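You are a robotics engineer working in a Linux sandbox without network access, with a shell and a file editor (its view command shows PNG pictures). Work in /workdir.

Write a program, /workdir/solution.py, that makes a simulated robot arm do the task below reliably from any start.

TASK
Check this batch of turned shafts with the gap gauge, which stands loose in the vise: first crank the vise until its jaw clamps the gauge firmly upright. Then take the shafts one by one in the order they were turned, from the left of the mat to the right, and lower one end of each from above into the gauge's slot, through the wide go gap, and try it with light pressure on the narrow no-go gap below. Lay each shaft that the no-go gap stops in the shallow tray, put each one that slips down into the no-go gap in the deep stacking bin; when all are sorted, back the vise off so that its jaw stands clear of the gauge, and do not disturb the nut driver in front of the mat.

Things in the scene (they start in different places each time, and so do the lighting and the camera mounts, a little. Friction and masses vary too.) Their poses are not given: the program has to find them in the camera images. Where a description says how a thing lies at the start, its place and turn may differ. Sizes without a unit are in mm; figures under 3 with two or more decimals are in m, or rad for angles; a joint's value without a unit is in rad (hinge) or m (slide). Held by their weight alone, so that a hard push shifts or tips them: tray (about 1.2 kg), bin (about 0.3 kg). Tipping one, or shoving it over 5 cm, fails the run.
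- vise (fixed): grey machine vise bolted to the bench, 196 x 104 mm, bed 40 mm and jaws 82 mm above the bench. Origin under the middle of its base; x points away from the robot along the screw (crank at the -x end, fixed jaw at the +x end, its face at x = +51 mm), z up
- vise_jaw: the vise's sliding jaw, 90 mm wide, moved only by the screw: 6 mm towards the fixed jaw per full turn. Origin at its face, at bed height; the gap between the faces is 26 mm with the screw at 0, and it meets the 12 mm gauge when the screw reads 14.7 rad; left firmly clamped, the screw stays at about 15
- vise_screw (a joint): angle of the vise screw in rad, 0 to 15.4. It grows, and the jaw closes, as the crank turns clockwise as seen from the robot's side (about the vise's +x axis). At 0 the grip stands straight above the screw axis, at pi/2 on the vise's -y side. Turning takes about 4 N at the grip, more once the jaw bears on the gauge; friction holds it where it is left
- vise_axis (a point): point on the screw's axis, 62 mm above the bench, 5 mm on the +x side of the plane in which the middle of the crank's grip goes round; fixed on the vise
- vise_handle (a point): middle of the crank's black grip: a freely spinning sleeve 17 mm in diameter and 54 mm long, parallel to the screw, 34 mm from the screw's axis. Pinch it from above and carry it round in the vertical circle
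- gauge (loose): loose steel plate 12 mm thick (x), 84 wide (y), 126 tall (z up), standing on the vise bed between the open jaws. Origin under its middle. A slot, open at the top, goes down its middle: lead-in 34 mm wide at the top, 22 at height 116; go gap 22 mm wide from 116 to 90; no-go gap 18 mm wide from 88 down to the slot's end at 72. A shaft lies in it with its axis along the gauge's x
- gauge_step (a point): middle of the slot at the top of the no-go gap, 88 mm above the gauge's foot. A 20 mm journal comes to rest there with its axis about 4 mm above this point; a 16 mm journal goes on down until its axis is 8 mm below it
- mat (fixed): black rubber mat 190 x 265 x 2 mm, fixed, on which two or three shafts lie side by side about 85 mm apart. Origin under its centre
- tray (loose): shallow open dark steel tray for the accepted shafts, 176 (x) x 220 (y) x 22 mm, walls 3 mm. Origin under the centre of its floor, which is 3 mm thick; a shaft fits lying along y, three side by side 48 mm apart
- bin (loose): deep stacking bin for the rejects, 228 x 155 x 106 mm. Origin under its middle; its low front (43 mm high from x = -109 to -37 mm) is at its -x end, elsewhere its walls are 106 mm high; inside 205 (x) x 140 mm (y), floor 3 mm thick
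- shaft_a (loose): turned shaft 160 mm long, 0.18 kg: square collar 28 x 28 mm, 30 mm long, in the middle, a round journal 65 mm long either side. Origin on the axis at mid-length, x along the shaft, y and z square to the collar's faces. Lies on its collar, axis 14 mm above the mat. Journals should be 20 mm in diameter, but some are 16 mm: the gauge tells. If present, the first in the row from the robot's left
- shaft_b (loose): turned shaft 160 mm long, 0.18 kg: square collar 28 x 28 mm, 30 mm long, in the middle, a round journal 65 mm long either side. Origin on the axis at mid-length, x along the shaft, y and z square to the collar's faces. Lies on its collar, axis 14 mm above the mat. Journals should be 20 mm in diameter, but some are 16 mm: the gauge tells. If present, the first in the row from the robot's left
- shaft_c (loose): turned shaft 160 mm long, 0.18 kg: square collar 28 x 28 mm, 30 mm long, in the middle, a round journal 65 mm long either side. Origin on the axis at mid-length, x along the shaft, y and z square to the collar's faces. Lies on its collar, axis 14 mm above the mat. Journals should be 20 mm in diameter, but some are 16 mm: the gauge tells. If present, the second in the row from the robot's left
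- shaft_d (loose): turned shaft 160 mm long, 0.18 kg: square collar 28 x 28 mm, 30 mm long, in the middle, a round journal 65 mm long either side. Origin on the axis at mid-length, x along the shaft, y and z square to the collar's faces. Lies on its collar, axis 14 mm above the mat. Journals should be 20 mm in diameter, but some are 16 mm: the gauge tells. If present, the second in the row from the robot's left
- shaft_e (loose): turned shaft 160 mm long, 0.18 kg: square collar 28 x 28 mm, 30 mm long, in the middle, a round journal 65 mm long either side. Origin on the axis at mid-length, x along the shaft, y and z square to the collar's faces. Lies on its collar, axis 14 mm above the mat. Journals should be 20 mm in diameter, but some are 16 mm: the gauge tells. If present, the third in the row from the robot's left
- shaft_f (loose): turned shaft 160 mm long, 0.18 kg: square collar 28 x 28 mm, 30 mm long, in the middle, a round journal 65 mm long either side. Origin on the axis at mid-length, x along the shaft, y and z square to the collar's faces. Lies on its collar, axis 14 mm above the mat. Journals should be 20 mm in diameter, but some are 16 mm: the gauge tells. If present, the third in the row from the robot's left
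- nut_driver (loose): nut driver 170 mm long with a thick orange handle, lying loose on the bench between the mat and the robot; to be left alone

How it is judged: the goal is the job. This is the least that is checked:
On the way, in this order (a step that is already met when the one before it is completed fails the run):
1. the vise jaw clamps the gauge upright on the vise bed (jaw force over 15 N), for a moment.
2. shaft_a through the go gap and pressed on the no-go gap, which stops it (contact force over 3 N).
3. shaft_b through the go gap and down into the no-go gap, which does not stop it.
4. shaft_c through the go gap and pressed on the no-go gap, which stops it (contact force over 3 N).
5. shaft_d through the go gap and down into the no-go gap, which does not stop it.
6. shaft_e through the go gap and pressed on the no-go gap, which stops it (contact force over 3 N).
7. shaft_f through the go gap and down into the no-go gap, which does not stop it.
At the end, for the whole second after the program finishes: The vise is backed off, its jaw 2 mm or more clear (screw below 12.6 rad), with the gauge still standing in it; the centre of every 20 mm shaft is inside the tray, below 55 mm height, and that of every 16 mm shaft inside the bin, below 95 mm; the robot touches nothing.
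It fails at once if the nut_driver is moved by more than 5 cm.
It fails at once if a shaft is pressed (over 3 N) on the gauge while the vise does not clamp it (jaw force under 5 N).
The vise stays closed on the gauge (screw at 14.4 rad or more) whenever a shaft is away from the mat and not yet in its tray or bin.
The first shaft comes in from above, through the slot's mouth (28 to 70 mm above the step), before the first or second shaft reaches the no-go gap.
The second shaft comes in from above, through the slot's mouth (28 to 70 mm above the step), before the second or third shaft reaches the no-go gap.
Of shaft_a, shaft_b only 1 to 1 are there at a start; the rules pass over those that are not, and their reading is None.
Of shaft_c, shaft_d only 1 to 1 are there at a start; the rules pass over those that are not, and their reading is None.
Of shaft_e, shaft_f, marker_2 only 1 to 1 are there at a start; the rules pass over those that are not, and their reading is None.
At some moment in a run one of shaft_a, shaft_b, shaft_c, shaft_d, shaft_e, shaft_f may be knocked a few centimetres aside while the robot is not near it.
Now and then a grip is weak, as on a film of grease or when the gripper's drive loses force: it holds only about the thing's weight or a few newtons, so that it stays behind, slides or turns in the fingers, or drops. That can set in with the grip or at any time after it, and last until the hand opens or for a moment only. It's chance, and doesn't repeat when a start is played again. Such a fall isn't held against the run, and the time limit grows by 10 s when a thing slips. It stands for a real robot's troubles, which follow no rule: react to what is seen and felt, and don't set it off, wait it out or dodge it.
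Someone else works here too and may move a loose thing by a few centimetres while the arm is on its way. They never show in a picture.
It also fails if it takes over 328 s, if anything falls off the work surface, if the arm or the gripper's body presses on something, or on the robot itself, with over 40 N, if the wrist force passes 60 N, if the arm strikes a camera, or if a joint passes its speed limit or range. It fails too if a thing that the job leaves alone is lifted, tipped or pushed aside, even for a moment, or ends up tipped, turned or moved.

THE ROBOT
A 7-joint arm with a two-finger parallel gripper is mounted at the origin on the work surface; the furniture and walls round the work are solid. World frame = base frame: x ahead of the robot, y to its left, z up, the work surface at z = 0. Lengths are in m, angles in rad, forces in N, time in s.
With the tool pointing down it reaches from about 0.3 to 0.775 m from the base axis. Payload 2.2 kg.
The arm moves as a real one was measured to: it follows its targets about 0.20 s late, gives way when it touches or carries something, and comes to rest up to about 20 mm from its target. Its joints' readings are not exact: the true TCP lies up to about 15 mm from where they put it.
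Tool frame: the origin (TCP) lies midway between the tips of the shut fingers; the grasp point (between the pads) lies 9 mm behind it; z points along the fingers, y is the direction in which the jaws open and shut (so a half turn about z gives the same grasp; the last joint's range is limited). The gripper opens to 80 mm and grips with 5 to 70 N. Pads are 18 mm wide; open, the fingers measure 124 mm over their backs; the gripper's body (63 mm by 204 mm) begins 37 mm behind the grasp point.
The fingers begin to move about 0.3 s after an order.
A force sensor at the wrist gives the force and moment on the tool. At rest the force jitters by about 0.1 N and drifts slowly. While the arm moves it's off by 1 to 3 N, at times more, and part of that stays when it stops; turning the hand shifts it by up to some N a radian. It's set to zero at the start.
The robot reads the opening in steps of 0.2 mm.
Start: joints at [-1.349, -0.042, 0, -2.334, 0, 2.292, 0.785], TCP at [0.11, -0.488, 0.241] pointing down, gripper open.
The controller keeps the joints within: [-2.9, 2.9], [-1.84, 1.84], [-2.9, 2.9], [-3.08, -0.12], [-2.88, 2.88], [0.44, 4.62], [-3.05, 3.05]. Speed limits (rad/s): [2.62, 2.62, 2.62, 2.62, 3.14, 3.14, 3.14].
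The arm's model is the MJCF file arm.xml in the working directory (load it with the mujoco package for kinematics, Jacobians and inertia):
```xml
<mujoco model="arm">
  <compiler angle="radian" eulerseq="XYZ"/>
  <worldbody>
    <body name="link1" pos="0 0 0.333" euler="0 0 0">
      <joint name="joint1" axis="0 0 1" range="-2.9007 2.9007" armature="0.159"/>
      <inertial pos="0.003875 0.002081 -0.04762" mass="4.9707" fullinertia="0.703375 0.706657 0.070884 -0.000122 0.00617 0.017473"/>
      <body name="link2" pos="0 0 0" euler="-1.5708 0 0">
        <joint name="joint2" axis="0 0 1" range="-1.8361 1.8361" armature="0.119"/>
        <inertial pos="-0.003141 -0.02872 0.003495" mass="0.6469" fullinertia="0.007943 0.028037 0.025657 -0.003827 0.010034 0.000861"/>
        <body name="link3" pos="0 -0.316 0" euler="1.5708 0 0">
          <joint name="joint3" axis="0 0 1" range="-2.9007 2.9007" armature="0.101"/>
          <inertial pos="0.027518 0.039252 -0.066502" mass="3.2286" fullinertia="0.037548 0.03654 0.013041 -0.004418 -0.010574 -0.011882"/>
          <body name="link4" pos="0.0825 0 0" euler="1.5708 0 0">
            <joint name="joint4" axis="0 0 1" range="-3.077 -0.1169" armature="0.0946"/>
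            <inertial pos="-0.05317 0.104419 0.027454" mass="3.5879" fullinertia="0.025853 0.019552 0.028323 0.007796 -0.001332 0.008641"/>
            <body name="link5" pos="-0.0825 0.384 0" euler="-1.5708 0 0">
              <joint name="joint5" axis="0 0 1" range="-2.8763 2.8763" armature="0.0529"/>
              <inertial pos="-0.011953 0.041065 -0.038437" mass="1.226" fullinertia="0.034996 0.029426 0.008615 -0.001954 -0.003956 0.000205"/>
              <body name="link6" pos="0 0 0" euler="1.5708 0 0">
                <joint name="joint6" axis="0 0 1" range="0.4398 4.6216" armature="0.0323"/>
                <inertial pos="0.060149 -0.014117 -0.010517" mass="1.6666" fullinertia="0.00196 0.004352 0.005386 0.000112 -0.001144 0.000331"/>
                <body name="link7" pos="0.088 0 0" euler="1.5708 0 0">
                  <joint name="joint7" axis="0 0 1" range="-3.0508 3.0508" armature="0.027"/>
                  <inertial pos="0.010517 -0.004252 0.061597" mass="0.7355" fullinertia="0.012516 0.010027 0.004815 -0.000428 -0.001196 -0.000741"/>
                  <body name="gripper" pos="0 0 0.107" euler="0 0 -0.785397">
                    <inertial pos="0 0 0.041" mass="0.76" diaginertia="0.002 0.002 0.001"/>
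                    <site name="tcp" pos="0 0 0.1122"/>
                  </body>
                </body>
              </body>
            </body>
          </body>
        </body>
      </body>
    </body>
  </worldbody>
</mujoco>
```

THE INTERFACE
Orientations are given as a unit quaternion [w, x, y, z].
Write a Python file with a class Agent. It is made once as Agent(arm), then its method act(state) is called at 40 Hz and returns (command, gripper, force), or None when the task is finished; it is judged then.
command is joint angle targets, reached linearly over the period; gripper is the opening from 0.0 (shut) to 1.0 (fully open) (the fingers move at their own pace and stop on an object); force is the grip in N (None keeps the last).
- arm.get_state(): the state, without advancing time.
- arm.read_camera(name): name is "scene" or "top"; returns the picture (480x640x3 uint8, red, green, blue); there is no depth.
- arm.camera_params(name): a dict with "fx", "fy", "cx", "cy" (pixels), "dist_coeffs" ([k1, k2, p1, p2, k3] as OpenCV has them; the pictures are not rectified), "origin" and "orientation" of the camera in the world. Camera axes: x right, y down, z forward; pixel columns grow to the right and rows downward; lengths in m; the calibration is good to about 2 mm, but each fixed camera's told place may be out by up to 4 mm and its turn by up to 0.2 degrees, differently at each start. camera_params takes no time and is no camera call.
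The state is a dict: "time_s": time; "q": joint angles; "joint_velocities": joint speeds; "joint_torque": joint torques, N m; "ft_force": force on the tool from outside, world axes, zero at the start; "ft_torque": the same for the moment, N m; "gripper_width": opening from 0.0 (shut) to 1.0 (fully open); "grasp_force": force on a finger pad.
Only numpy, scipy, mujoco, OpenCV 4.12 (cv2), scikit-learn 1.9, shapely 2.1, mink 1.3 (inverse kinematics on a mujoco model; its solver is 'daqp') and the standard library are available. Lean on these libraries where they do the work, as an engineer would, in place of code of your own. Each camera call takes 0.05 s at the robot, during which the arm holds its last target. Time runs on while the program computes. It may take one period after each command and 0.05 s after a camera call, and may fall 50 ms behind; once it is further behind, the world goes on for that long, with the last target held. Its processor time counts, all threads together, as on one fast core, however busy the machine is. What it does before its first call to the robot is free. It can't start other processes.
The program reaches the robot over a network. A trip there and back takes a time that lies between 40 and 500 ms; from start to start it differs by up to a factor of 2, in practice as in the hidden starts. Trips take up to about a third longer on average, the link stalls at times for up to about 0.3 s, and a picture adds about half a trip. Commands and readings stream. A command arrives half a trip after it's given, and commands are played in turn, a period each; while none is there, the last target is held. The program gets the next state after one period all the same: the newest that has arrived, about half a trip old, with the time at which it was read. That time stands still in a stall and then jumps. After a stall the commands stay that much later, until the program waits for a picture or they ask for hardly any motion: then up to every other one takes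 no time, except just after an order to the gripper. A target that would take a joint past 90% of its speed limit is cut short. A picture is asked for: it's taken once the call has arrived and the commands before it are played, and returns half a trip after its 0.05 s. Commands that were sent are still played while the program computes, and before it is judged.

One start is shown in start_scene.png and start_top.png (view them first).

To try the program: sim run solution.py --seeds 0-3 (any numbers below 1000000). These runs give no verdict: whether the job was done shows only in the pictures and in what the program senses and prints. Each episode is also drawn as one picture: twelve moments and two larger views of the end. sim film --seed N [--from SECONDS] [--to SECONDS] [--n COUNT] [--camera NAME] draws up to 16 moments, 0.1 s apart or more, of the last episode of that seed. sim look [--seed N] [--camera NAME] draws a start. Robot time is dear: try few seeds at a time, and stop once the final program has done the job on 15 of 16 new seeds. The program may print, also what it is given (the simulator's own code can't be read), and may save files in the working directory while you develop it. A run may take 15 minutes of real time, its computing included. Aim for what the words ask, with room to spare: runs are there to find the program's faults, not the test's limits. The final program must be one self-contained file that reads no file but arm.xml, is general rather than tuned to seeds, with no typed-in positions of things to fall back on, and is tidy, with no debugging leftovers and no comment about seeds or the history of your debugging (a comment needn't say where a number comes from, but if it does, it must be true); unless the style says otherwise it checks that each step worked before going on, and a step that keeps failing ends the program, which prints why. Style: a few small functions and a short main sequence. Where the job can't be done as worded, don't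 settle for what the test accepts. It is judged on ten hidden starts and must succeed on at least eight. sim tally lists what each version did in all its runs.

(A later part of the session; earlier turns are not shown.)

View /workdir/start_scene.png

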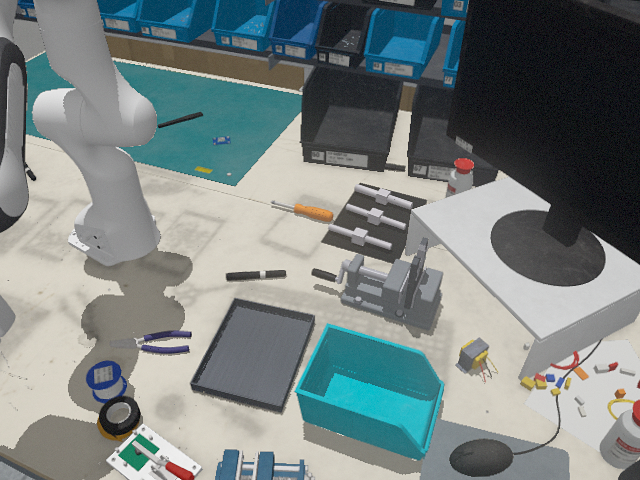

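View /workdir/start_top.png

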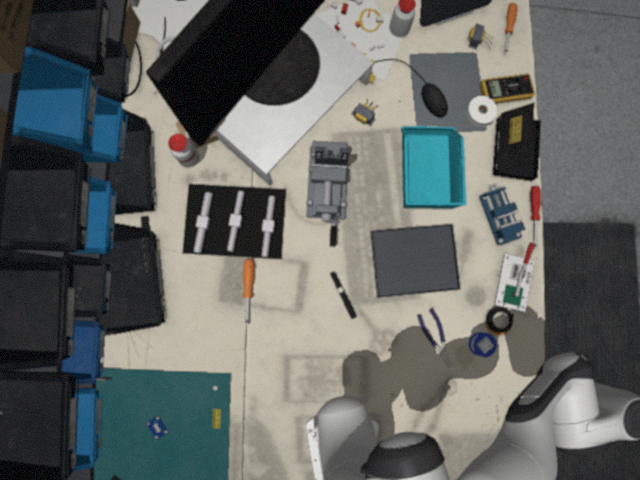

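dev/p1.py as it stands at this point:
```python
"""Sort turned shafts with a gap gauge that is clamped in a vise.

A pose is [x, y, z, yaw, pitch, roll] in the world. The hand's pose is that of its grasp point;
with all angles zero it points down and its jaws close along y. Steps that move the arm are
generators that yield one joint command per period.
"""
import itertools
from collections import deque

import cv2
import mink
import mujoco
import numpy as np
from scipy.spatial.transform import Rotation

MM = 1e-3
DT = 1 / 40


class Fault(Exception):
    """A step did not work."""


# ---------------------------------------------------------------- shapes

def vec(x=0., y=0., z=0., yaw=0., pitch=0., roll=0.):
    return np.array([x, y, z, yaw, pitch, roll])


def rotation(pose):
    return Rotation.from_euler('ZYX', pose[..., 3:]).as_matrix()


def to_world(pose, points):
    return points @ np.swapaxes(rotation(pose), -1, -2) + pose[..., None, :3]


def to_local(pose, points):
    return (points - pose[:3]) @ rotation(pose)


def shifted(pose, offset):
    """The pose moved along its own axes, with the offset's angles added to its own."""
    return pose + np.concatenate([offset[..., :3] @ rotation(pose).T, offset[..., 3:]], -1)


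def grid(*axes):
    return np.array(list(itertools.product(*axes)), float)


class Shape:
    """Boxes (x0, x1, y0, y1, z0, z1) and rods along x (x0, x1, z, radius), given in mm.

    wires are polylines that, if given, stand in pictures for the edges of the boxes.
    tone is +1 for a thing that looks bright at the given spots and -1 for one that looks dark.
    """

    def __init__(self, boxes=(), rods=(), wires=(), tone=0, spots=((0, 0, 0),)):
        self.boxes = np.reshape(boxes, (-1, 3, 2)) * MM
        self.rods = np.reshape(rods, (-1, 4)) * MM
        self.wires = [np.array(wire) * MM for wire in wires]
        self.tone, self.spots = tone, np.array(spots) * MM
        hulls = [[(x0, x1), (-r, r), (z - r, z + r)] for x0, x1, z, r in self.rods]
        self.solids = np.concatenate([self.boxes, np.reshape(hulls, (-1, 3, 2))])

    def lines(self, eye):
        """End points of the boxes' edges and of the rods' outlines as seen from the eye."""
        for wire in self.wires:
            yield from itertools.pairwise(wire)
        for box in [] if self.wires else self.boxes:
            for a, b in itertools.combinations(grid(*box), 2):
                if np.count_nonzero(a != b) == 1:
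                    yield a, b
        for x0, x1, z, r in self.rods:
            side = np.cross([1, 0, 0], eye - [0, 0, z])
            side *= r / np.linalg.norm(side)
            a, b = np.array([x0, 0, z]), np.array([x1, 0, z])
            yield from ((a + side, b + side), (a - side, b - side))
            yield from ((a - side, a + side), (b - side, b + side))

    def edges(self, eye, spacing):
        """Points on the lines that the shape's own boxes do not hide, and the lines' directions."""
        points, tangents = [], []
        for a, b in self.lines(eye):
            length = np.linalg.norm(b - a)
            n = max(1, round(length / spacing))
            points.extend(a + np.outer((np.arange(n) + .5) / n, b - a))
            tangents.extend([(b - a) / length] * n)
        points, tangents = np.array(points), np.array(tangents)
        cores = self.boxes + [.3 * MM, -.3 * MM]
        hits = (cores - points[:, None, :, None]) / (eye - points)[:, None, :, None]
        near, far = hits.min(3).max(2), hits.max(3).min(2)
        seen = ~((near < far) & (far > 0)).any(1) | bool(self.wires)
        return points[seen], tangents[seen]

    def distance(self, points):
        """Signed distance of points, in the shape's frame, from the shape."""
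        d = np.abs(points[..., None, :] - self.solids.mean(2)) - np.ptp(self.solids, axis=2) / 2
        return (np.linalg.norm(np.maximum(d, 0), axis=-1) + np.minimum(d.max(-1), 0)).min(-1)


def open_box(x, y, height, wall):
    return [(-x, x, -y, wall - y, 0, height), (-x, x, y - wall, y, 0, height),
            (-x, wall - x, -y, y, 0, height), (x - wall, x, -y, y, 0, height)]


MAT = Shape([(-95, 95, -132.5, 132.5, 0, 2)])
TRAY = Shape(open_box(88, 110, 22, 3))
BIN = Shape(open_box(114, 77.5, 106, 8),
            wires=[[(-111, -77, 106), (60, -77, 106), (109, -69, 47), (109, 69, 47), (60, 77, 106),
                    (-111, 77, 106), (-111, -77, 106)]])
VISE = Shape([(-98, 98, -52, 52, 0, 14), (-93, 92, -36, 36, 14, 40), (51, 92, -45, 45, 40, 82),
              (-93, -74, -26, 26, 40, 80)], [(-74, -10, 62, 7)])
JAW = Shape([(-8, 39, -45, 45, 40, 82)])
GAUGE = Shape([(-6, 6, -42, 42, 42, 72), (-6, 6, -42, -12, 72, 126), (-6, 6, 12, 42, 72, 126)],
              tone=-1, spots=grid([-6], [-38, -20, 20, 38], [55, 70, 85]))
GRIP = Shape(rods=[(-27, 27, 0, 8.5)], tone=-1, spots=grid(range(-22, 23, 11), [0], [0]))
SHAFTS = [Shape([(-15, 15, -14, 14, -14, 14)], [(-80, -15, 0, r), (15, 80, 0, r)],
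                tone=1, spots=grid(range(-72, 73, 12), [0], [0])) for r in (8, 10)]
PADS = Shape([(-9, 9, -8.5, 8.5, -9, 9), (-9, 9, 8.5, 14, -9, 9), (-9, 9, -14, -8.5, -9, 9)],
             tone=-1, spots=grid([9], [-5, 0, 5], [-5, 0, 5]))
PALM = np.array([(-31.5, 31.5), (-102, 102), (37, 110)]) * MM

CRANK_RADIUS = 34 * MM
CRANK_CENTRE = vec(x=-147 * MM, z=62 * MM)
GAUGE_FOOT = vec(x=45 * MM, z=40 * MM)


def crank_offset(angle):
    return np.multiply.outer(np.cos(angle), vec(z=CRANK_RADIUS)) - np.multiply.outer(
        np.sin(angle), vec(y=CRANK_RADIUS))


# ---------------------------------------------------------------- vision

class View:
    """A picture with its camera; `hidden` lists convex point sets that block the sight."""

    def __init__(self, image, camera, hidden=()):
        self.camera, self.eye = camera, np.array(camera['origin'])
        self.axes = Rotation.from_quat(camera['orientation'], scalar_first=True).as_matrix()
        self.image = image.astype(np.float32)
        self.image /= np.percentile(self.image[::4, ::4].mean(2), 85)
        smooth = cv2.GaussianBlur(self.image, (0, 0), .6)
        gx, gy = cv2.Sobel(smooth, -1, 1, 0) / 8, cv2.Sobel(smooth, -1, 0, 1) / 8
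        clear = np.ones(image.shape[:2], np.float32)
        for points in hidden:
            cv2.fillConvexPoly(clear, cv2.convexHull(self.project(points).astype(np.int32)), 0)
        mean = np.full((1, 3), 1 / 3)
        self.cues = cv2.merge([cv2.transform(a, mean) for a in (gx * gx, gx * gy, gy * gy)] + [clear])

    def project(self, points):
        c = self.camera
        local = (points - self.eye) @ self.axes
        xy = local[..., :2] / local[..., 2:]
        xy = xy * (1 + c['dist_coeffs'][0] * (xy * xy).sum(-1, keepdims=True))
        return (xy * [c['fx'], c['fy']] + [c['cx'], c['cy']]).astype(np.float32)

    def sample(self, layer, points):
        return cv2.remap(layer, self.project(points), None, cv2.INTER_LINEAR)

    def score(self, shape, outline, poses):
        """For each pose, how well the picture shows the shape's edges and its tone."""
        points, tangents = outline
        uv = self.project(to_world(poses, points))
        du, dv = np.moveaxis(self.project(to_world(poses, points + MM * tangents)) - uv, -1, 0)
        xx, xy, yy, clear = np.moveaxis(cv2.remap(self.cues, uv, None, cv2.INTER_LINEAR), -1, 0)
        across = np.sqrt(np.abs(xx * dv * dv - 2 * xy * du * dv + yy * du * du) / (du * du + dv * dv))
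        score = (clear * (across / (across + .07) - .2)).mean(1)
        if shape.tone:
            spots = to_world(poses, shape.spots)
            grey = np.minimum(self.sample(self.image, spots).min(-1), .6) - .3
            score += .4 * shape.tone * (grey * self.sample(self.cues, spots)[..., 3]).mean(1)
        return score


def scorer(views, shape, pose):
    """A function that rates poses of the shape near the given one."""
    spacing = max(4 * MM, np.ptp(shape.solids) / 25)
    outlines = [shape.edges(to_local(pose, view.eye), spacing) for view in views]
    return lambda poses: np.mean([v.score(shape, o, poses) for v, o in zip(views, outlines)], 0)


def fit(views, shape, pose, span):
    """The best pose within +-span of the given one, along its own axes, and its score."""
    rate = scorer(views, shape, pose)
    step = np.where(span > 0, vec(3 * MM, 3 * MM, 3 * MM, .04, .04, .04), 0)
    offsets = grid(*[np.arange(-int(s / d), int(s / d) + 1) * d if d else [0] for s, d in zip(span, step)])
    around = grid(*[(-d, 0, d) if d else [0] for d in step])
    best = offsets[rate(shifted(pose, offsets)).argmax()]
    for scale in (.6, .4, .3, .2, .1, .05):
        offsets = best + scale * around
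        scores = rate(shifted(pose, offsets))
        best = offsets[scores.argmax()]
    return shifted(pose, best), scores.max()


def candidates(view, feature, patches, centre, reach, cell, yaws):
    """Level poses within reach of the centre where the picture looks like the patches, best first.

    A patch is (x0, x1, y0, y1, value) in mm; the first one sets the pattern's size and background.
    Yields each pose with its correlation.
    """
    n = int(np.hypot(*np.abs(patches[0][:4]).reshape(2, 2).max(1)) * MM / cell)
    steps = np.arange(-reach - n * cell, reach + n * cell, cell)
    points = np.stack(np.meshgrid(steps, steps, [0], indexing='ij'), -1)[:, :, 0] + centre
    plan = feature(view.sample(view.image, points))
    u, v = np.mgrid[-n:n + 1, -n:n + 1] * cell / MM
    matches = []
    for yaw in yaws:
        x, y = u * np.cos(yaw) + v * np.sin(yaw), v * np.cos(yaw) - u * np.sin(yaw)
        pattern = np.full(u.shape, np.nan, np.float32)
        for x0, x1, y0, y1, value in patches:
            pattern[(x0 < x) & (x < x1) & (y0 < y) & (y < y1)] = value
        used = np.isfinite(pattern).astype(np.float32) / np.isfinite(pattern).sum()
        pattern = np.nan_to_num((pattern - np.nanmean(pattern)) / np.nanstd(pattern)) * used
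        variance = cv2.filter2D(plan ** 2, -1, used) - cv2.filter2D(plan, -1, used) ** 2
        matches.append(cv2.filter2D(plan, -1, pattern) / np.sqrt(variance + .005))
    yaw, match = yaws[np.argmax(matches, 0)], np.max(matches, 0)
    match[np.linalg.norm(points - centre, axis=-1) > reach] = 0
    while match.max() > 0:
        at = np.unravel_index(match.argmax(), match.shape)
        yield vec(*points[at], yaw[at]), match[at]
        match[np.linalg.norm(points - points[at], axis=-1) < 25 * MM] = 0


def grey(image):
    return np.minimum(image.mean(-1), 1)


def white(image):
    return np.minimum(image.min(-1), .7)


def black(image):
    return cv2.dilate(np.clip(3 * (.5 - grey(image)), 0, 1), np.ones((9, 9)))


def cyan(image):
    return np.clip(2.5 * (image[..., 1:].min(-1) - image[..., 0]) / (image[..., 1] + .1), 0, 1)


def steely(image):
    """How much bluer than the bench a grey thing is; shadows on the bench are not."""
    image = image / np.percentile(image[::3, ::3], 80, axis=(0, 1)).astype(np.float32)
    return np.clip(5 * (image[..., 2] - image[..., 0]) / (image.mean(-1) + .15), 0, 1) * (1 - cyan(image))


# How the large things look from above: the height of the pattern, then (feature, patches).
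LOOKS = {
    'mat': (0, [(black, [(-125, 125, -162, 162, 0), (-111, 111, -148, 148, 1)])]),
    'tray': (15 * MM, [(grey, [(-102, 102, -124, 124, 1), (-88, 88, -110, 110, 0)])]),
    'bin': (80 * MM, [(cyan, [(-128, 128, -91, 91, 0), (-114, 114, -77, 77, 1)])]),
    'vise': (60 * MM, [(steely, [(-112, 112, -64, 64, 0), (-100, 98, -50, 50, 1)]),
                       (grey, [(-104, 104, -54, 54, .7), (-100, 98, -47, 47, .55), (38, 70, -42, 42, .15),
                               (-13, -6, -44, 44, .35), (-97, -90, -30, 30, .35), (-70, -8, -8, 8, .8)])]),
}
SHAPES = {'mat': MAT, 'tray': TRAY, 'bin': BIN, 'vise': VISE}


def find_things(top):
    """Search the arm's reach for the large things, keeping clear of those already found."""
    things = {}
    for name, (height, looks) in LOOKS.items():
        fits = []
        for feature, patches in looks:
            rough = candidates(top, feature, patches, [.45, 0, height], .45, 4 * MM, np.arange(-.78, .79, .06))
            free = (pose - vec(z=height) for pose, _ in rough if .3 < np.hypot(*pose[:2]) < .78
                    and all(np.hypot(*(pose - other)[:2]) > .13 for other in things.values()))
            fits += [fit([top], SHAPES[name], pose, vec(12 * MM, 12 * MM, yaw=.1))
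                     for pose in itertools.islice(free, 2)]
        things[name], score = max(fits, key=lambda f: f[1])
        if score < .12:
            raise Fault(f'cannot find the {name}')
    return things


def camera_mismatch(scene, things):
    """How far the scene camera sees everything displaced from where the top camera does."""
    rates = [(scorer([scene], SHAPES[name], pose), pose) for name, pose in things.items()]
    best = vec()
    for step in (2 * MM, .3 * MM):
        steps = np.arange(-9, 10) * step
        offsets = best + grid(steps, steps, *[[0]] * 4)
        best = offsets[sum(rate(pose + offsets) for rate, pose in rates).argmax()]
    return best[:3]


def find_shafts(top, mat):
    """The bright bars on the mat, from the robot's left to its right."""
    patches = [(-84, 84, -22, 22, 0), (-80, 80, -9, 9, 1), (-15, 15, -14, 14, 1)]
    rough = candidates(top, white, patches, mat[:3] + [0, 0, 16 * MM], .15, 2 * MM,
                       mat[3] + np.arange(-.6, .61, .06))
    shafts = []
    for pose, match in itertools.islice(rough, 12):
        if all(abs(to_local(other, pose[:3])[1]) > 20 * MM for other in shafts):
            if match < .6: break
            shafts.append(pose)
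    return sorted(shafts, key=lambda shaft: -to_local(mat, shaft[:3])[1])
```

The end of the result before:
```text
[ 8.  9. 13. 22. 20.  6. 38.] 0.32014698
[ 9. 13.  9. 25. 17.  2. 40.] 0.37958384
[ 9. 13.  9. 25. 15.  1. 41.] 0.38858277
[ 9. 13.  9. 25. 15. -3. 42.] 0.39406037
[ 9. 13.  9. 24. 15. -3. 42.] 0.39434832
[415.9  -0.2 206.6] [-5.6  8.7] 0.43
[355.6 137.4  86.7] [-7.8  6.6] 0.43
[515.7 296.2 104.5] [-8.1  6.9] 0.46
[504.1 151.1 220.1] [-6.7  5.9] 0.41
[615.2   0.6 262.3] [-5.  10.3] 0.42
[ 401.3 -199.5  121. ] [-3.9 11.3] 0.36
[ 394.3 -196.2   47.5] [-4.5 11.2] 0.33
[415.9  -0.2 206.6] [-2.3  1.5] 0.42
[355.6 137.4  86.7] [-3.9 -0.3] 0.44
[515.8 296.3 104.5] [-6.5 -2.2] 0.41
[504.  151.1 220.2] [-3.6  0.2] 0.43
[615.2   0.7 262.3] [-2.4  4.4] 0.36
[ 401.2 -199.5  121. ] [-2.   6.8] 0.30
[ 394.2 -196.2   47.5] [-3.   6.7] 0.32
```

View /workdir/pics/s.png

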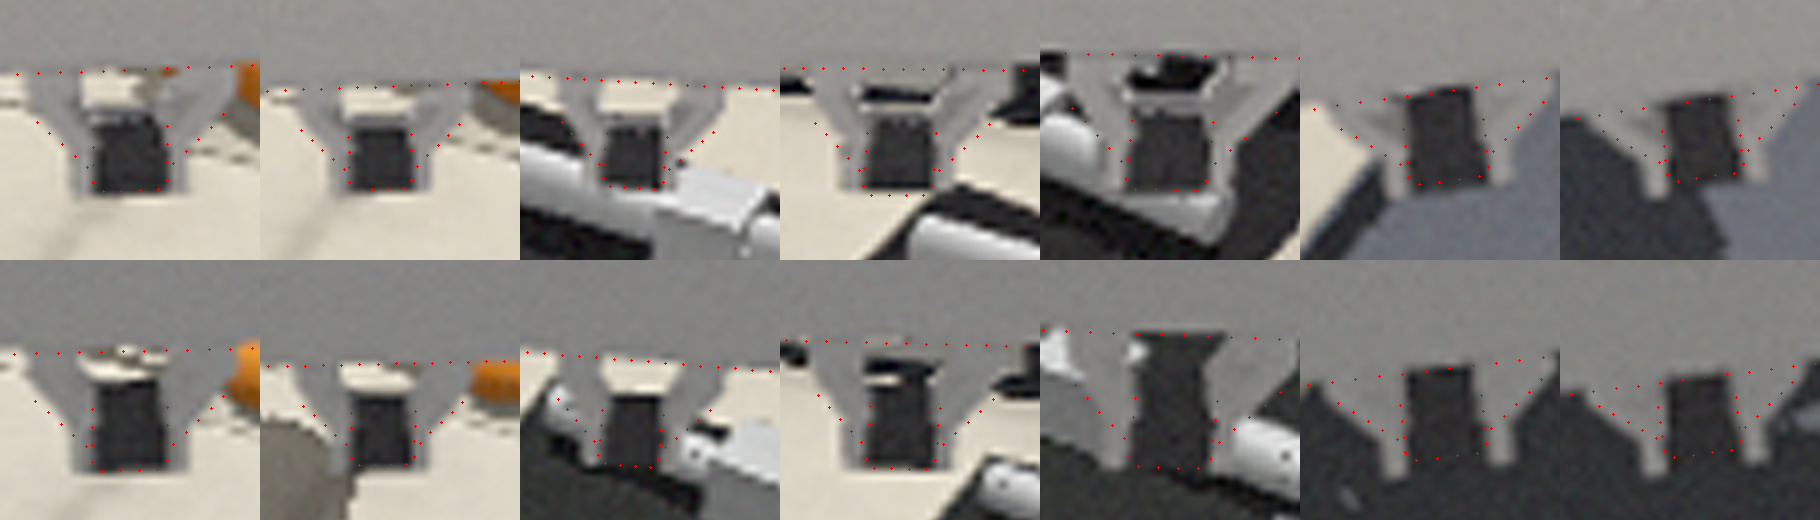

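```bash
cd /workdir/dev; python - <<'E'
s=open('p1.py').read()
i=s.index("PADS = ");j=s.index("CRANK_RADIUS =")
s=s[:i]+'''SHUT_FINGERS = Shape([(-9, 9, -25, 25, -9, 37)], tone=-1, spots=grid([9], [-5, 0, 5], [-5, 0, 5]),
                     wires=[[(9, -8.5, 11), (9, -8.5, -9), (9, 8.5, -9), (9, 8.5, 11)],
                            [(9, -25, 17), (9, -14, 3), (9, -14, -9), (9, 14, -9), (9, 14, 3), (9, 25, 17)],
                            [(22, -60, 37), (22, 60, 37)]])
SHAFT = SHAFTS[1]
PALM = grid((-31.5, 31.5), (-102, 102), (37, 120)) * MM
FINGERTIP = 9 * MM          # below the grasp point

'''+s[j:]
open('p1.py','w').write(s)
E
cat > p2.py <<'E'


# ---------------------------------------------------------------- arm

DOWN = np.diag([1., -1., -1.])
MAX_OPENING = 80 * MM
GRIP_FORCE = 70.
SAFE_Z = .195               # a carried shaft clears the gauge at this height
LOOKOUT = vec(.28, .06, .27)  # from here the arm hides nothing of its reach from the cameras


class Robot:
    """Moves the hand in the world as the cameras see it."""

    def __init__(self, arm):
        self.arm, self.state = arm, arm.get_state()
        self.model = mujoco.MjModel.from_xml_path('arm.xml')
        self.data = mujoco.MjData(self.model)
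        self.ik = mink.Configuration(self.model, self.state['q'])
        self.reach = mink.FrameTask('tcp', 'site', 1., .5)
        self.upright = mink.PostureTask(self.model, np.eye(7)[2] * .1)
        self.upright.set_target(np.zeros(7))
        self.cameras = {name: dict(arm.camera_params(name)) for name in ('top', 'scene')}
        self.errors = np.zeros(10)      # offsets of the seven joint readings, then of the cameras' world
        self.sightings = []
        self.opening, self.holding = MAX_OPENING, False
        self.force, self.bias = np.zeros(3), np.zeros(3)
        self.trim = vec()               # added to the target to make up for friction and sag
        self.sense(self.state)
        self.target = self.hand.copy()
        self.recent = deque([self.target], 28)

    def sense(self, state):
        self.state = state
        self.data.qpos[:] = state['q'] + self.errors[:7]
        mujoco.mj_kinematics(self.model, self.data)
        axes = self.data.site_xmat[0].reshape(3, 3) @ DOWN
        self.hand = np.r_[self.data.site_xpos[0] + self.errors[7:] + FINGERTIP * axes[:, 2],
                          Rotation.from_matrix(axes).as_euler('ZYX')]
        self.width = state['gripper_width'] * MAX_OPENING
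        self.force += .3 * (state['ft_force'] - self.bias - self.force)

    def tare(self):
        self.bias, self.force = self.bias + self.force, np.zeros(3)

    def correct(self, directions, misses, sigma):
        """Learn from the hand lying further along the directions than was thought."""
        jacobian = np.zeros((3, 7))
        mujoco.mj_comPos(self.model, self.data)
        mujoco.mj_jacSite(self.model, self.data, jacobian, None, 0)
        effect = np.c_[jacobian, np.eye(3)]
        for direction, miss in zip(directions, misses):
            row = direction @ effect
            self.sightings.append(np.r_[row, miss + row @ self.errors] / sigma)
        rows = np.array(self.sightings)
        spread = np.r_[[.007] * 7, 5 * MM, 5 * MM, 1 * MM]
        errors = least_squares(lambda e: np.r_[rows[:, :-1] @ (e * spread) - rows[:, -1], e],
                               self.errors / spread, loss='soft_l1').x * spread
        change = np.r_[effect @ (errors - self.errors), 0, 0, 0]
        self.errors, self.target = errors, self.target + change
        self.recent = deque((pose + change for pose in self.recent), self.recent.maxlen)
        self.sense(self.state)

    def step(self, target, limit=25., trimming=True):
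        """One period towards the target; stops the step on a bump or a lost shaft."""
        if np.linalg.norm(self.force) > limit:
            raise Fault('the hand bumped into something')
        if self.holding and self.width < 10 * MM:
            self.holding = False
            raise Fault('the shaft slipped out of the fingers')
        self.target = target
        self.recent.append(target)
        if trimming and np.abs(self.recent[0] - target)[:3].max() < 60 * MM:
            misses = np.array(self.recent) - self.hand
            miss = np.clip(0, misses.min(0), misses.max(0))
            self.trim = np.clip(self.trim + 1.5 * DT * miss, -TRIM_LIMIT, TRIM_LIMIT)
        pose = target + self.trim
        axes = rotation(pose)
        self.reach.set_target(mink.SE3.from_rotation_and_translation(
            mink.SO3.from_matrix(axes @ DOWN), pose[:3] - FINGERTIP * axes[:, 2] - self.errors[7:]))
        for _ in range(2):
            self.ik.integrate_inplace(mink.solve_ik(self.ik, [self.reach, self.upright], 1., 'daqp', 1e-3), 1.)
        yield self.ik.q - self.errors[:7], self.opening / MAX_OPENING, GRIP_FORCE

    def wait(self, seconds, **how):
        for _ in range(round(seconds / DT)):
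            yield from self.step(self.target, **how)

    def move(self, goal, speed=.25, **how):
        start = self.target
        seconds = max(.5, np.linalg.norm((goal - start)[:3]) / speed, np.abs(goal - start)[3:].max())
        for u in np.linspace(0, 1, round(seconds / DT))[1:]:
            yield from self.step(start + (goal - start) * u ** 3 * (10 - 15 * u + 6 * u * u), **how)

    def settle(self, tolerance=1.5 * MM):
        """Wait until the hand stands still, at its target if it gets there soon."""
        for count in range(round(3 / DT)):
            yield from self.step(self.target)
            if (count > 12 and np.abs(self.state['joint_velocities']).max() < .015
                    and np.abs(self.target - self.hand)[:3].max() < tolerance):
                break
        self.tare()

    def travel(self, goal, tolerance=1.5 * MM):
        """Go to the goal over the top of everything on the bench."""
        if self.target[2] < SAFE_Z - 5 * MM:
            yield from self.move(self.target + vec(z=SAFE_Z - self.target[2]))
        yield from self.move(goal + vec(z=max(0, SAFE_Z - goal[2])))
        if goal[2] < SAFE_Z:
            yield from self.move(goal, .2)
        yield from self.settle(tolerance)

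    def lower(self, floor, force=3., speed=.012):
        """Go down slowly until the hand is held up or at the floor; tells if it is held up."""
        while self.hand[2] > floor and self.target[2] > floor - 25 * MM:
            if self.force[2] > force:
                self.target = self.target + vec(z=self.hand[2] - self.target[2])
                return True
            yield from self.step(self.target - vec(z=speed * DT), trimming=self.force[2] < 1.5)
        self.target = self.target + vec(z=floor - self.target[2])
        return False

    def grip(self, opening):
        """Move the fingers and wait for them to stop."""
        self.opening, self.holding = opening, False
        yield from self.wait(.7, trimming=False)
        for _ in range(12):
            before = self.width
            yield from self.wait(.15, trimming=False)
            if abs(self.width - before) < .3 * MM:
                break

    def outline(self):
        """Convex point sets that cover the arm."""
        ball = grid(*[(-1, 0, 1)] * 3)
        ball = ball / np.maximum(np.linalg.norm(ball, axis=1, keepdims=True), 1)
        joints = self.data.xpos[[2, 3, 4, 5, 7, 8]]
        links = [np.r_[a + r * ball, b + r * ball]
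                 for (a, b), r in zip(itertools.pairwise(joints), (.08, .08, .08, .07, .05))]
        back = self.width / 2 + 15 * MM
        fingers = grid((-FINGERTIP, FINGERTIP), (-back, back), (-FINGERTIP, 37 * MM))
        return links + [to_world(self.hand, PALM), to_world(self.hand, fingers)]

    def look(self, name, blind_to_arm=True):
        return View(self.arm.read_camera(name), self.cameras[name], self.outline() if blind_to_arm else ())


TRIM_LIMIT = vec(.02, .02, .02, .05, .05, .05)


# ---------------------------------------------------------------- bench

class Bench:
    """What is known of where things are."""

    def __init__(self, robot):
        top, scene = robot.look('top'), robot.look('scene')
        things = find_things(top)
        scene.eye = robot.cameras['scene']['origin'] = scene.eye - camera_mismatch(scene, things)
        self.views = [top, scene]
        self.mat, self.tray, self.bin = things['mat'], things['tray'], things['bin']
        self.vise = fit(self.views, VISE, things['vise'], vec(6 * MM, 6 * MM, yaw=.04))[0]
        self.gauge = shifted(self.vise, GAUGE_FOOT)
        self.waiting = find_shafts(top, self.mat)
        self.laid = []          # shafts in the tray, in the tray's frame
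        self.binned = 0
        if len(self.waiting) not in (2, 3):
            raise Fault(f'{len(self.waiting)} shafts seen on the mat, not two or three')

    def obstacles(self, crank=True):
        things = [(VISE, self.vise), (JAW, self.vise), (GAUGE, self.gauge), (TRAY, self.tray), (BIN, self.bin)]
        things += [(CRANK, self.vise)] * crank
        return things + [(SHAFT, pose) for pose in self.waiting + [shifted(self.tray, s) for s in self.laid]]

    def crank_angle(self):
        angles = np.arange(0, 2 * np.pi, .02)
        centre = shifted(self.vise, CRANK_CENTRE)
        scores = scorer(self.views, GRIP, centre)(shifted(centre, crank_offset(angles)))
        if scores.max() < .2:
            raise Fault("cannot see the crank's grip")
        return angles[scores.argmax()]


CRANK = Shape([(-120, -93, -34, 12, 28, 74), (-174, -120, -34, -12, 26, 50)])


def follow(views, shape, pose):
    """Pose of a loose container that may have been pushed a few centimetres."""
    return fit(views, shape, pose, vec(45 * MM, 45 * MM, yaw=.16))[0]


def survey(robot, bench):
    """Get out of the way and look at the loose things again."""
    yield from robot.travel(LOOKOUT, 10 * MM)
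    bench.views = [robot.look('top'), robot.look('scene')]
    bench.tray = follow(bench.views[:1], TRAY, bench.tray)
    bench.bin = follow(bench.views[:1], BIN, bench.bin)
    bench.gauge = fit(bench.views, GAUGE, shifted(bench.vise, GAUGE_FOOT), vec(3 * MM, 30 * MM))[0]


def hand_points(opening):
    """Points on the underside of the hand, in its frame."""
    palm = grid(np.linspace(-31.5, 31.5, 5), np.linspace(-102, 102, 35), [37]) * MM
    finger = np.array([(x, y, z) for x in (-9, 0, 9) for y, z in ((0, -9), (7, -9), (14, -9), (14, 3), (24, 17))])
    finger = finger * MM + [0, opening / 2, 0]
    return np.r_[palm, finger, finger * [1, -1, 1]]


def clearance(points, obstacles):
    """Least distance from the obstacles, for each set of points."""
    return np.min([shape.distance(to_local(pose, points)).min(-1) for shape, pose in obstacles], 0)


def attempt(robot, what, step, tries=3):
    """Run the step until it works."""
    for _ in range(tries):
        try:
            return (yield from step())
        except Fault as fault:
            print(f'{what}: {fault}')
            yield from back_away(robot)
    raise Fault(f'gave up {what} after {tries} tries')


def back_away(robot):
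    """Take the load off the hand, let go of anything but a shaft, and rise."""
    yield from robot.move(robot.hand, limit=np.inf, trimming=False)
    yield from robot.wait(.4, limit=np.inf, trimming=False)
    robot.tare()
    if not robot.holding:
        yield from robot.grip(max(robot.opening, 40 * MM))
    yield from robot.move(robot.target + vec(z=max(0, SAFE_Z - robot.target[2])), .12, limit=40.)
    yield from robot.settle(10 * MM)


# ---------------------------------------------------------------- calibration

def touch_down(robot, level):
    """Feel for a surface of known height with the fingertips and learn the hand's height from it."""
    expected = level + FINGERTIP
    if not (yield from robot.lower(expected - 18 * MM)):
        raise Fault('felt no surface under the fingers')
    if robot.hand[2] - expected > (5 if robot.sightings else 18) * MM:
        raise Fault('the fingers came down on something')
    print('touch', (robot.hand[2] - expected) / MM)
    robot.correct([np.array([0, 0, 1.])], [expected - robot.hand[2]], .5 * MM)


def sight_fingers(robot, place):
    """Show the shut fingers to the scene camera and learn where they really are."""
    towards = robot.cameras['scene']['origin'] - place
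    yield from robot.travel(vec(*place, np.arctan2(towards[1], towards[0])), 10 * MM)
    seen, score = fit([robot.look('scene', False)], SHUT_FINGERS, robot.hand, vec(30 * MM, 24 * MM))
    if score < .2:
        raise Fault('cannot see the fingers')
    across = null_space(towards[None]).T
    print('sight', (seen - robot.hand)[:2] / MM, score)
    robot.correct(across, across @ (seen - robot.hand)[:3], 1.2 * MM)


def calibrate(robot, bench):
    """Tie the joint readings to the cameras' world at the places where the hand will work."""
    robot.opening, robot.sightings = 0., []
    yield from robot.travel(bench.tray + vec(z=45 * MM), 10 * MM)
    yield from touch_down(robot, 3 * MM)
    for pose, height in ((shifted(bench.vise, CRANK_CENTRE), SAFE_Z), (bench.gauge, .22), (bench.mat, .1)):
        yield from sight_fingers(robot, np.r_[pose[:2], height])


# ---------------------------------------------------------------- vise

CLAMPED = 15.0              # screw angles
BACKED_OFF = 11.5
CLAMP_FORCE = 14.


def wrap(angle):
    return (angle + np.pi) % (2 * np.pi) - np.pi


def take_crank(robot, bench):
    """Pinch the grip. Returns the crank's angle and the pose round which the hand has to circle."""
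    angle = bench.crank_angle()
    centre = shifted(bench.vise, CRANK_CENTRE + vec(x=-6 * MM, z=2 * MM, pitch=-.15))
    grasp = centre + shifted(bench.vise, crank_offset(angle)) - bench.vise
    robot.opening = 40 * MM
    yield from robot.travel(grasp + vec(z=30 * MM))
    yield from robot.move(grasp, .04, limit=8.)
    yield from robot.settle()
    yield from robot.grip(0.)
    return angle, centre


def turn_crank(robot, bench, angle, centre, speed):
    """Carry the grip round at speed(angle, resisting force) until that is None; returns the angle."""
    axes = rotation(bench.vise)
    start, lead = centre, angle
    while True:
        along, y, z = (robot.hand - centre)[:3] @ axes
        angle += wrap(np.arctan2(-y, z) - angle)
        outward, forward = axes @ [0, -np.sin(angle), np.cos(angle)], axes @ [0, -np.cos(angle), -np.sin(angle)]
        centre = centre + 1.5 * DT * vec(*(np.hypot(y, z) - CRANK_RADIUS) * outward)
        if abs(robot.width - 17 * MM) > 4 * MM or np.linalg.norm(centre - start) > 9 * MM or abs(along) > 10 * MM:
            raise Fault("the crank's grip slipped in the fingers")
        robot.debug = (angle, lead, -robot.force @ forward, robot.force @ outward, along, *(centre - start)[:3])
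        rate = speed(angle, -robot.force @ forward)
        if rate is None:
            break
        lead += rate * DT
        if abs(lead - angle) > 1.3:
            raise Fault('the crank is stuck')
        offset = crank_offset(angle) + (lead - angle) * crank_offset(angle + np.pi / 2)
        offset = (offset + crank_offset(lead)) / 2
        yield from robot.step(centre + vec(*axes @ offset[:3]), limit=40., trimming=False)
    yield from robot.move(robot.hand, limit=40., trimming=False)
    yield from robot.grip(40 * MM)
    return angle


def clamp(robot, bench):
    """Close the vise until the gauge resists."""
    def speed(angle, resistance):
        to_go = wrap(CLAMPED - angle)
        if -.5 < to_go < .3 and resistance > CLAMP_FORCE:
            return None
        if angle > 16:
            raise Fault('the jaw meets no gauge')
        return .4 if -.3 < to_go < .9 else 1.

    yield from survey(robot, bench)
    angle, centre = yield from take_crank(robot, bench)
    angle = yield from turn_crank(robot, bench, angle, centre, speed)
    yield from survey(robot, bench)
    print('clamp', angle, bench.crank_angle() + 4 * np.pi)
    if abs(wrap(bench.crank_angle() - CLAMPED)) > .4:
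        raise Fault('the crank does not stand where the jaw is shut')


def back_off(robot, bench):
    """Open the vise by a good half turn."""
    angle, centre = yield from take_crank(robot, bench)
    angle = 13.3 + wrap(angle - 13.3)
    yield from turn_crank(robot, bench, angle, centre, lambda now, _: -.8 if now > BACKED_OFF + .3 else None)
    yield from survey(robot, bench)
    print('open', bench.crank_angle() + 2 * np.pi)
    if abs(wrap(bench.crank_angle() - BACKED_OFF)) > .7:
        raise Fault('the crank did not come round')


# ---------------------------------------------------------------- shafts

OPENING = 46 * MM
LEVER = 55 * MM             # from the collar's middle to where the gauge meets the journal
PRESS = 6.


def fit_shaft(views, pose, span):
    """Like fit, for either size of journal."""
    fits = [fit(views, shape, pose, span) for shape in SHAFTS]
    print('   dia', [round(float(f[1]), 2) for f in fits])
    return max(fits, key=lambda f: f[1])


def pick(robot, bench, shaft):
    grasp = shaft
    robot.opening = OPENING
    yield from robot.travel(grasp + vec(z=60 * MM))
    seen, score = fit([robot.look('scene')], SHAFT, shaft, vec(36 * MM, 36 * MM, yaw=.2))
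    print('hover', to_local(shaft, seen[:3]) / MM, score)
    yield from robot.move(grasp + vec(z=4 * MM), .05, limit=8.)
    yield from touch_down(robot, 2 * MM)
    yield from robot.move(grasp)
    yield from robot.settle()
    yield from robot.grip(0.)
    print('width', robot.width / MM, (robot.hand - grasp) / MM)
    if abs(robot.width - 28 * MM) > 3 * MM:
        raise Fault('the fingers did not close on the collar')
    robot.holding = True


def shaft_in_hand(robot):
    seen, score = fit([robot.look('scene')], SHAFT, robot.hand, vec(15 * MM, 0, 12 * MM, pitch=.64))
    print('inhand', to_local(robot.hand, seen[:3]) / MM, (seen - robot.hand)[4], score)


def try_in_gauge(robot, bench):
    """Lower a journal into the slot and press lightly; tells whether the no-go gap stops it."""
    above = shifted(bench.gauge, vec(x=-LEVER, z=148 * MM))
    yield from robot.travel(shifted(above, vec(x=-45 * MM, z=7 * MM)), 4 * MM)
    shaft_in_hand(robot)
    yield from robot.move(above)
    yield from robot.settle()
    sideways = rotation(bench.gauge)[:, 1]
    pressed = 0
    while pressed < .8 / DT:
        height = robot.hand[2] - bench.gauge[2]
        if height < 70 * MM:
            raise Fault('the shaft met nothing in the gauge')
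        push = robot.force @ sideways
        sink = np.clip(1.5 * MM * (PRESS - robot.force[2]), -.01, .009) if height < 108 * MM or robot.force[2] > 1.5 else .02
        give = 1.5 * MM * (push - np.clip(push, -.7, .7))
        robot.debug = (height, push, robot.force[2], sink, give, 0, 0, 0)
        yield from robot.step(robot.target + DT * vec(*sideways[:2] * give, -sink), trimming=np.linalg.norm(robot.force) < 1.5)
        pressed = pressed + 1 if robot.force[2] > PRESS - 1.5 else 0
    print('height', height / MM, robot.force, to_local(above, robot.hand[:3]) / MM)
    shaft_in_hand(robot)
    yield from robot.move(robot.hand + vec(z=SAFE_Z - robot.hand[2]), .06)
    yield from robot.move(shifted(above, vec(x=-45 * MM, z=7 * MM)))
    return height > 86 * MM


def lay_in_tray(robot, bench):
    slot = [vec(-48 * MM, -12 * MM), vec(-2 * MM, 12 * MM), vec(44 * MM, -12 * MM)][len(bench.laid)] + vec(z=17 * MM, yaw=-np.pi / 2)
    yield from robot.travel(shifted(bench.tray, slot + vec(z=70 * MM)), 5 * MM)
    bench.tray = follow([robot.look('scene'), robot.look('top')], TRAY, bench.tray)
    yield from robot.move(shifted(bench.tray, slot + vec(z=30 * MM)), .1)
    yield from robot.settle(3 * MM)
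    yield from robot.move(shifted(bench.tray, slot + vec(z=6 * MM)), .04, limit=10.)
    yield from robot.lower(10 * MM)
    yield from robot.grip(36 * MM)
    bench.laid.append(slot)


def put_in_bin(robot, bench):
    spot = vec(y=(-20, 20, 0)[bench.binned] * MM, z=80 * MM)
    yield from robot.travel(shifted(bench.bin, spot + vec(z=70 * MM)), 5 * MM)
    bench.bin = follow([robot.look('scene'), robot.look('top')], BIN, bench.bin)
    yield from robot.move(shifted(bench.bin, spot + vec(z=70 * MM)), .1)
    yield from robot.move(shifted(bench.bin, spot), .06, limit=8.)
    yield from robot.settle(5 * MM)
    yield from robot.grip(44 * MM)
    bench.binned += 1


def sort_shaft(robot, bench):
    shaft, *bench.waiting = find_shafts(bench.views[0], bench.mat)
    shaft = fit_shaft(bench.views[:1], shaft, vec(6 * MM, 3 * MM, yaw=.04))[0]
    yield from pick(robot, bench, shaft)
    good = yield from try_in_gauge(robot, bench)
    print('GOOD' if good else 'REJECT')
    yield from (lay_in_tray if good else put_in_bin)(robot, bench)
    yield from survey(robot, bench)


def job(robot):
    bench = Bench(robot)
    yield from attempt(robot, 'calibrating', lambda: calibrate(robot, bench))
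    yield from attempt(robot, 'clamping the gauge', lambda: clamp(robot, bench), 4)
    for _ in range(len(bench.waiting)):
        yield from sort_shaft(robot, bench)
    yield from attempt(robot, 'backing the vise off', lambda: back_off(robot, bench), 4)


class Agent:
    def __init__(self, arm):
        self.robot = Robot(arm)
        self.steps = job(self.robot)

    def act(self, state):
        self.robot.sense(state)
        try:
            return next(self.steps, None)
        except Fault as fault:
            print(f'Stopped: {fault}')
            return None
E
sed -i 's/^from scipy.spatial.transform/from scipy.linalg import null_space\nfrom scipy.optimize import least_squares\nfrom scipy.spatial.transform/' p1.py
cat p1.py p2.py > ../solution.py
cat > tail.py <<'E'

import pickle as _pk, time as _tm, builtins as _b, traceback as _tb
np.set_printoptions(precision=2, suppress=True, linewidth=200)
_A = Agent; _S = {'t': 0, 'out': []}
def print(*a, **k):
    s = '%6.1f ' % _S['t'] + ' '.join('%.3f' % x if isinstance(x, (float, np.floating)) else str(x) for x in a); _S['out'].append(s); _b.print(s)
class Agent(_A):
    def __init__(s, arm):
        s.log = []; s.pics = []
        class W:
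            get_state = staticmethod(arm.get_state); camera_params = staticmethod(arm.camera_params)
            def read_camera(w, n):
                im = arm.read_camera(n); r = s.robot
                s.pics.append(dict(t=_S['t'], name=n, im=im, hand=r.hand.copy(), cam=dict(r.cameras[n]), outline=r.outline(), width=r.width)); return im
        super().__init__(W())
    def act(s, st):
        _S['t'] = st['time_s']; r = s.robot; r.debug = None
        try: out = super().act(st)
        except Exception:
            print(_tb.format_exc()); out = None
        if out is not None and 'HOOK' in globals(): out = HOOK(s, st, out)
        s.log.append(dict(st, hand=r.hand, target=r.target, trim=r.trim, force=r.force.copy(), debug=r.debug, opening=r.opening))
        if out is None or st['time_s'] > 324:
            n = '/workdir/data/run_%d.pkl' % _tm.time_ns(); print('errors', r.errors * 1e3, n)
            _pk.dump((s.log, s.pics, _S['out']), open(n, 'wb')); return None
        return out
E
cat > go.sh <<'E'
#!/bin/bash
cd /workdir; cat solution.py dev/tail.py $2 > dev/run.py; sim run dev/run.py --seeds $1
E
chmod +x go.sh; ./go.sh 4
```

```text
seed 4: ran (106.62 s, 6.41 s of it while the program computed)
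  peaks (forces smoothed over 0.04 s; joint_speed as a share of its limit): {'wrist_N': 16.81, 'joint_speed': 0.67}
  printed:
       9.3 touch 2.585
      11.8 sight [-9.94 13.57] 0.403
      13.7 sight [1.88 1.3 ] 0.310
      16.4 sight [1.83 6.32] 0.417
      29.7 clamping the gauge: the crank's grip slipped in the fingers
      54.3 clamping the gauge: the crank's grip slipped in the fingers
      71.3 clamping the gauge: the crank is stuck
      96.6 clamp 8.529 14.726
      96.6    dia [0.62, 0.61]
     103.5 hover [-4.8   5.55  0.  ] 0.471
     105.1 Stopped: the fingers came down on something
     105.1 errors [ 3.72  3.3   5.26 -1.22 -0.07 -0.84 -0.   -8.52 10.21 -0.42] /workdir/data/run_1799223149103582725.pkl
seed 4 drawn, picture: /workdir/pics/film_37_4.png
1 run
```

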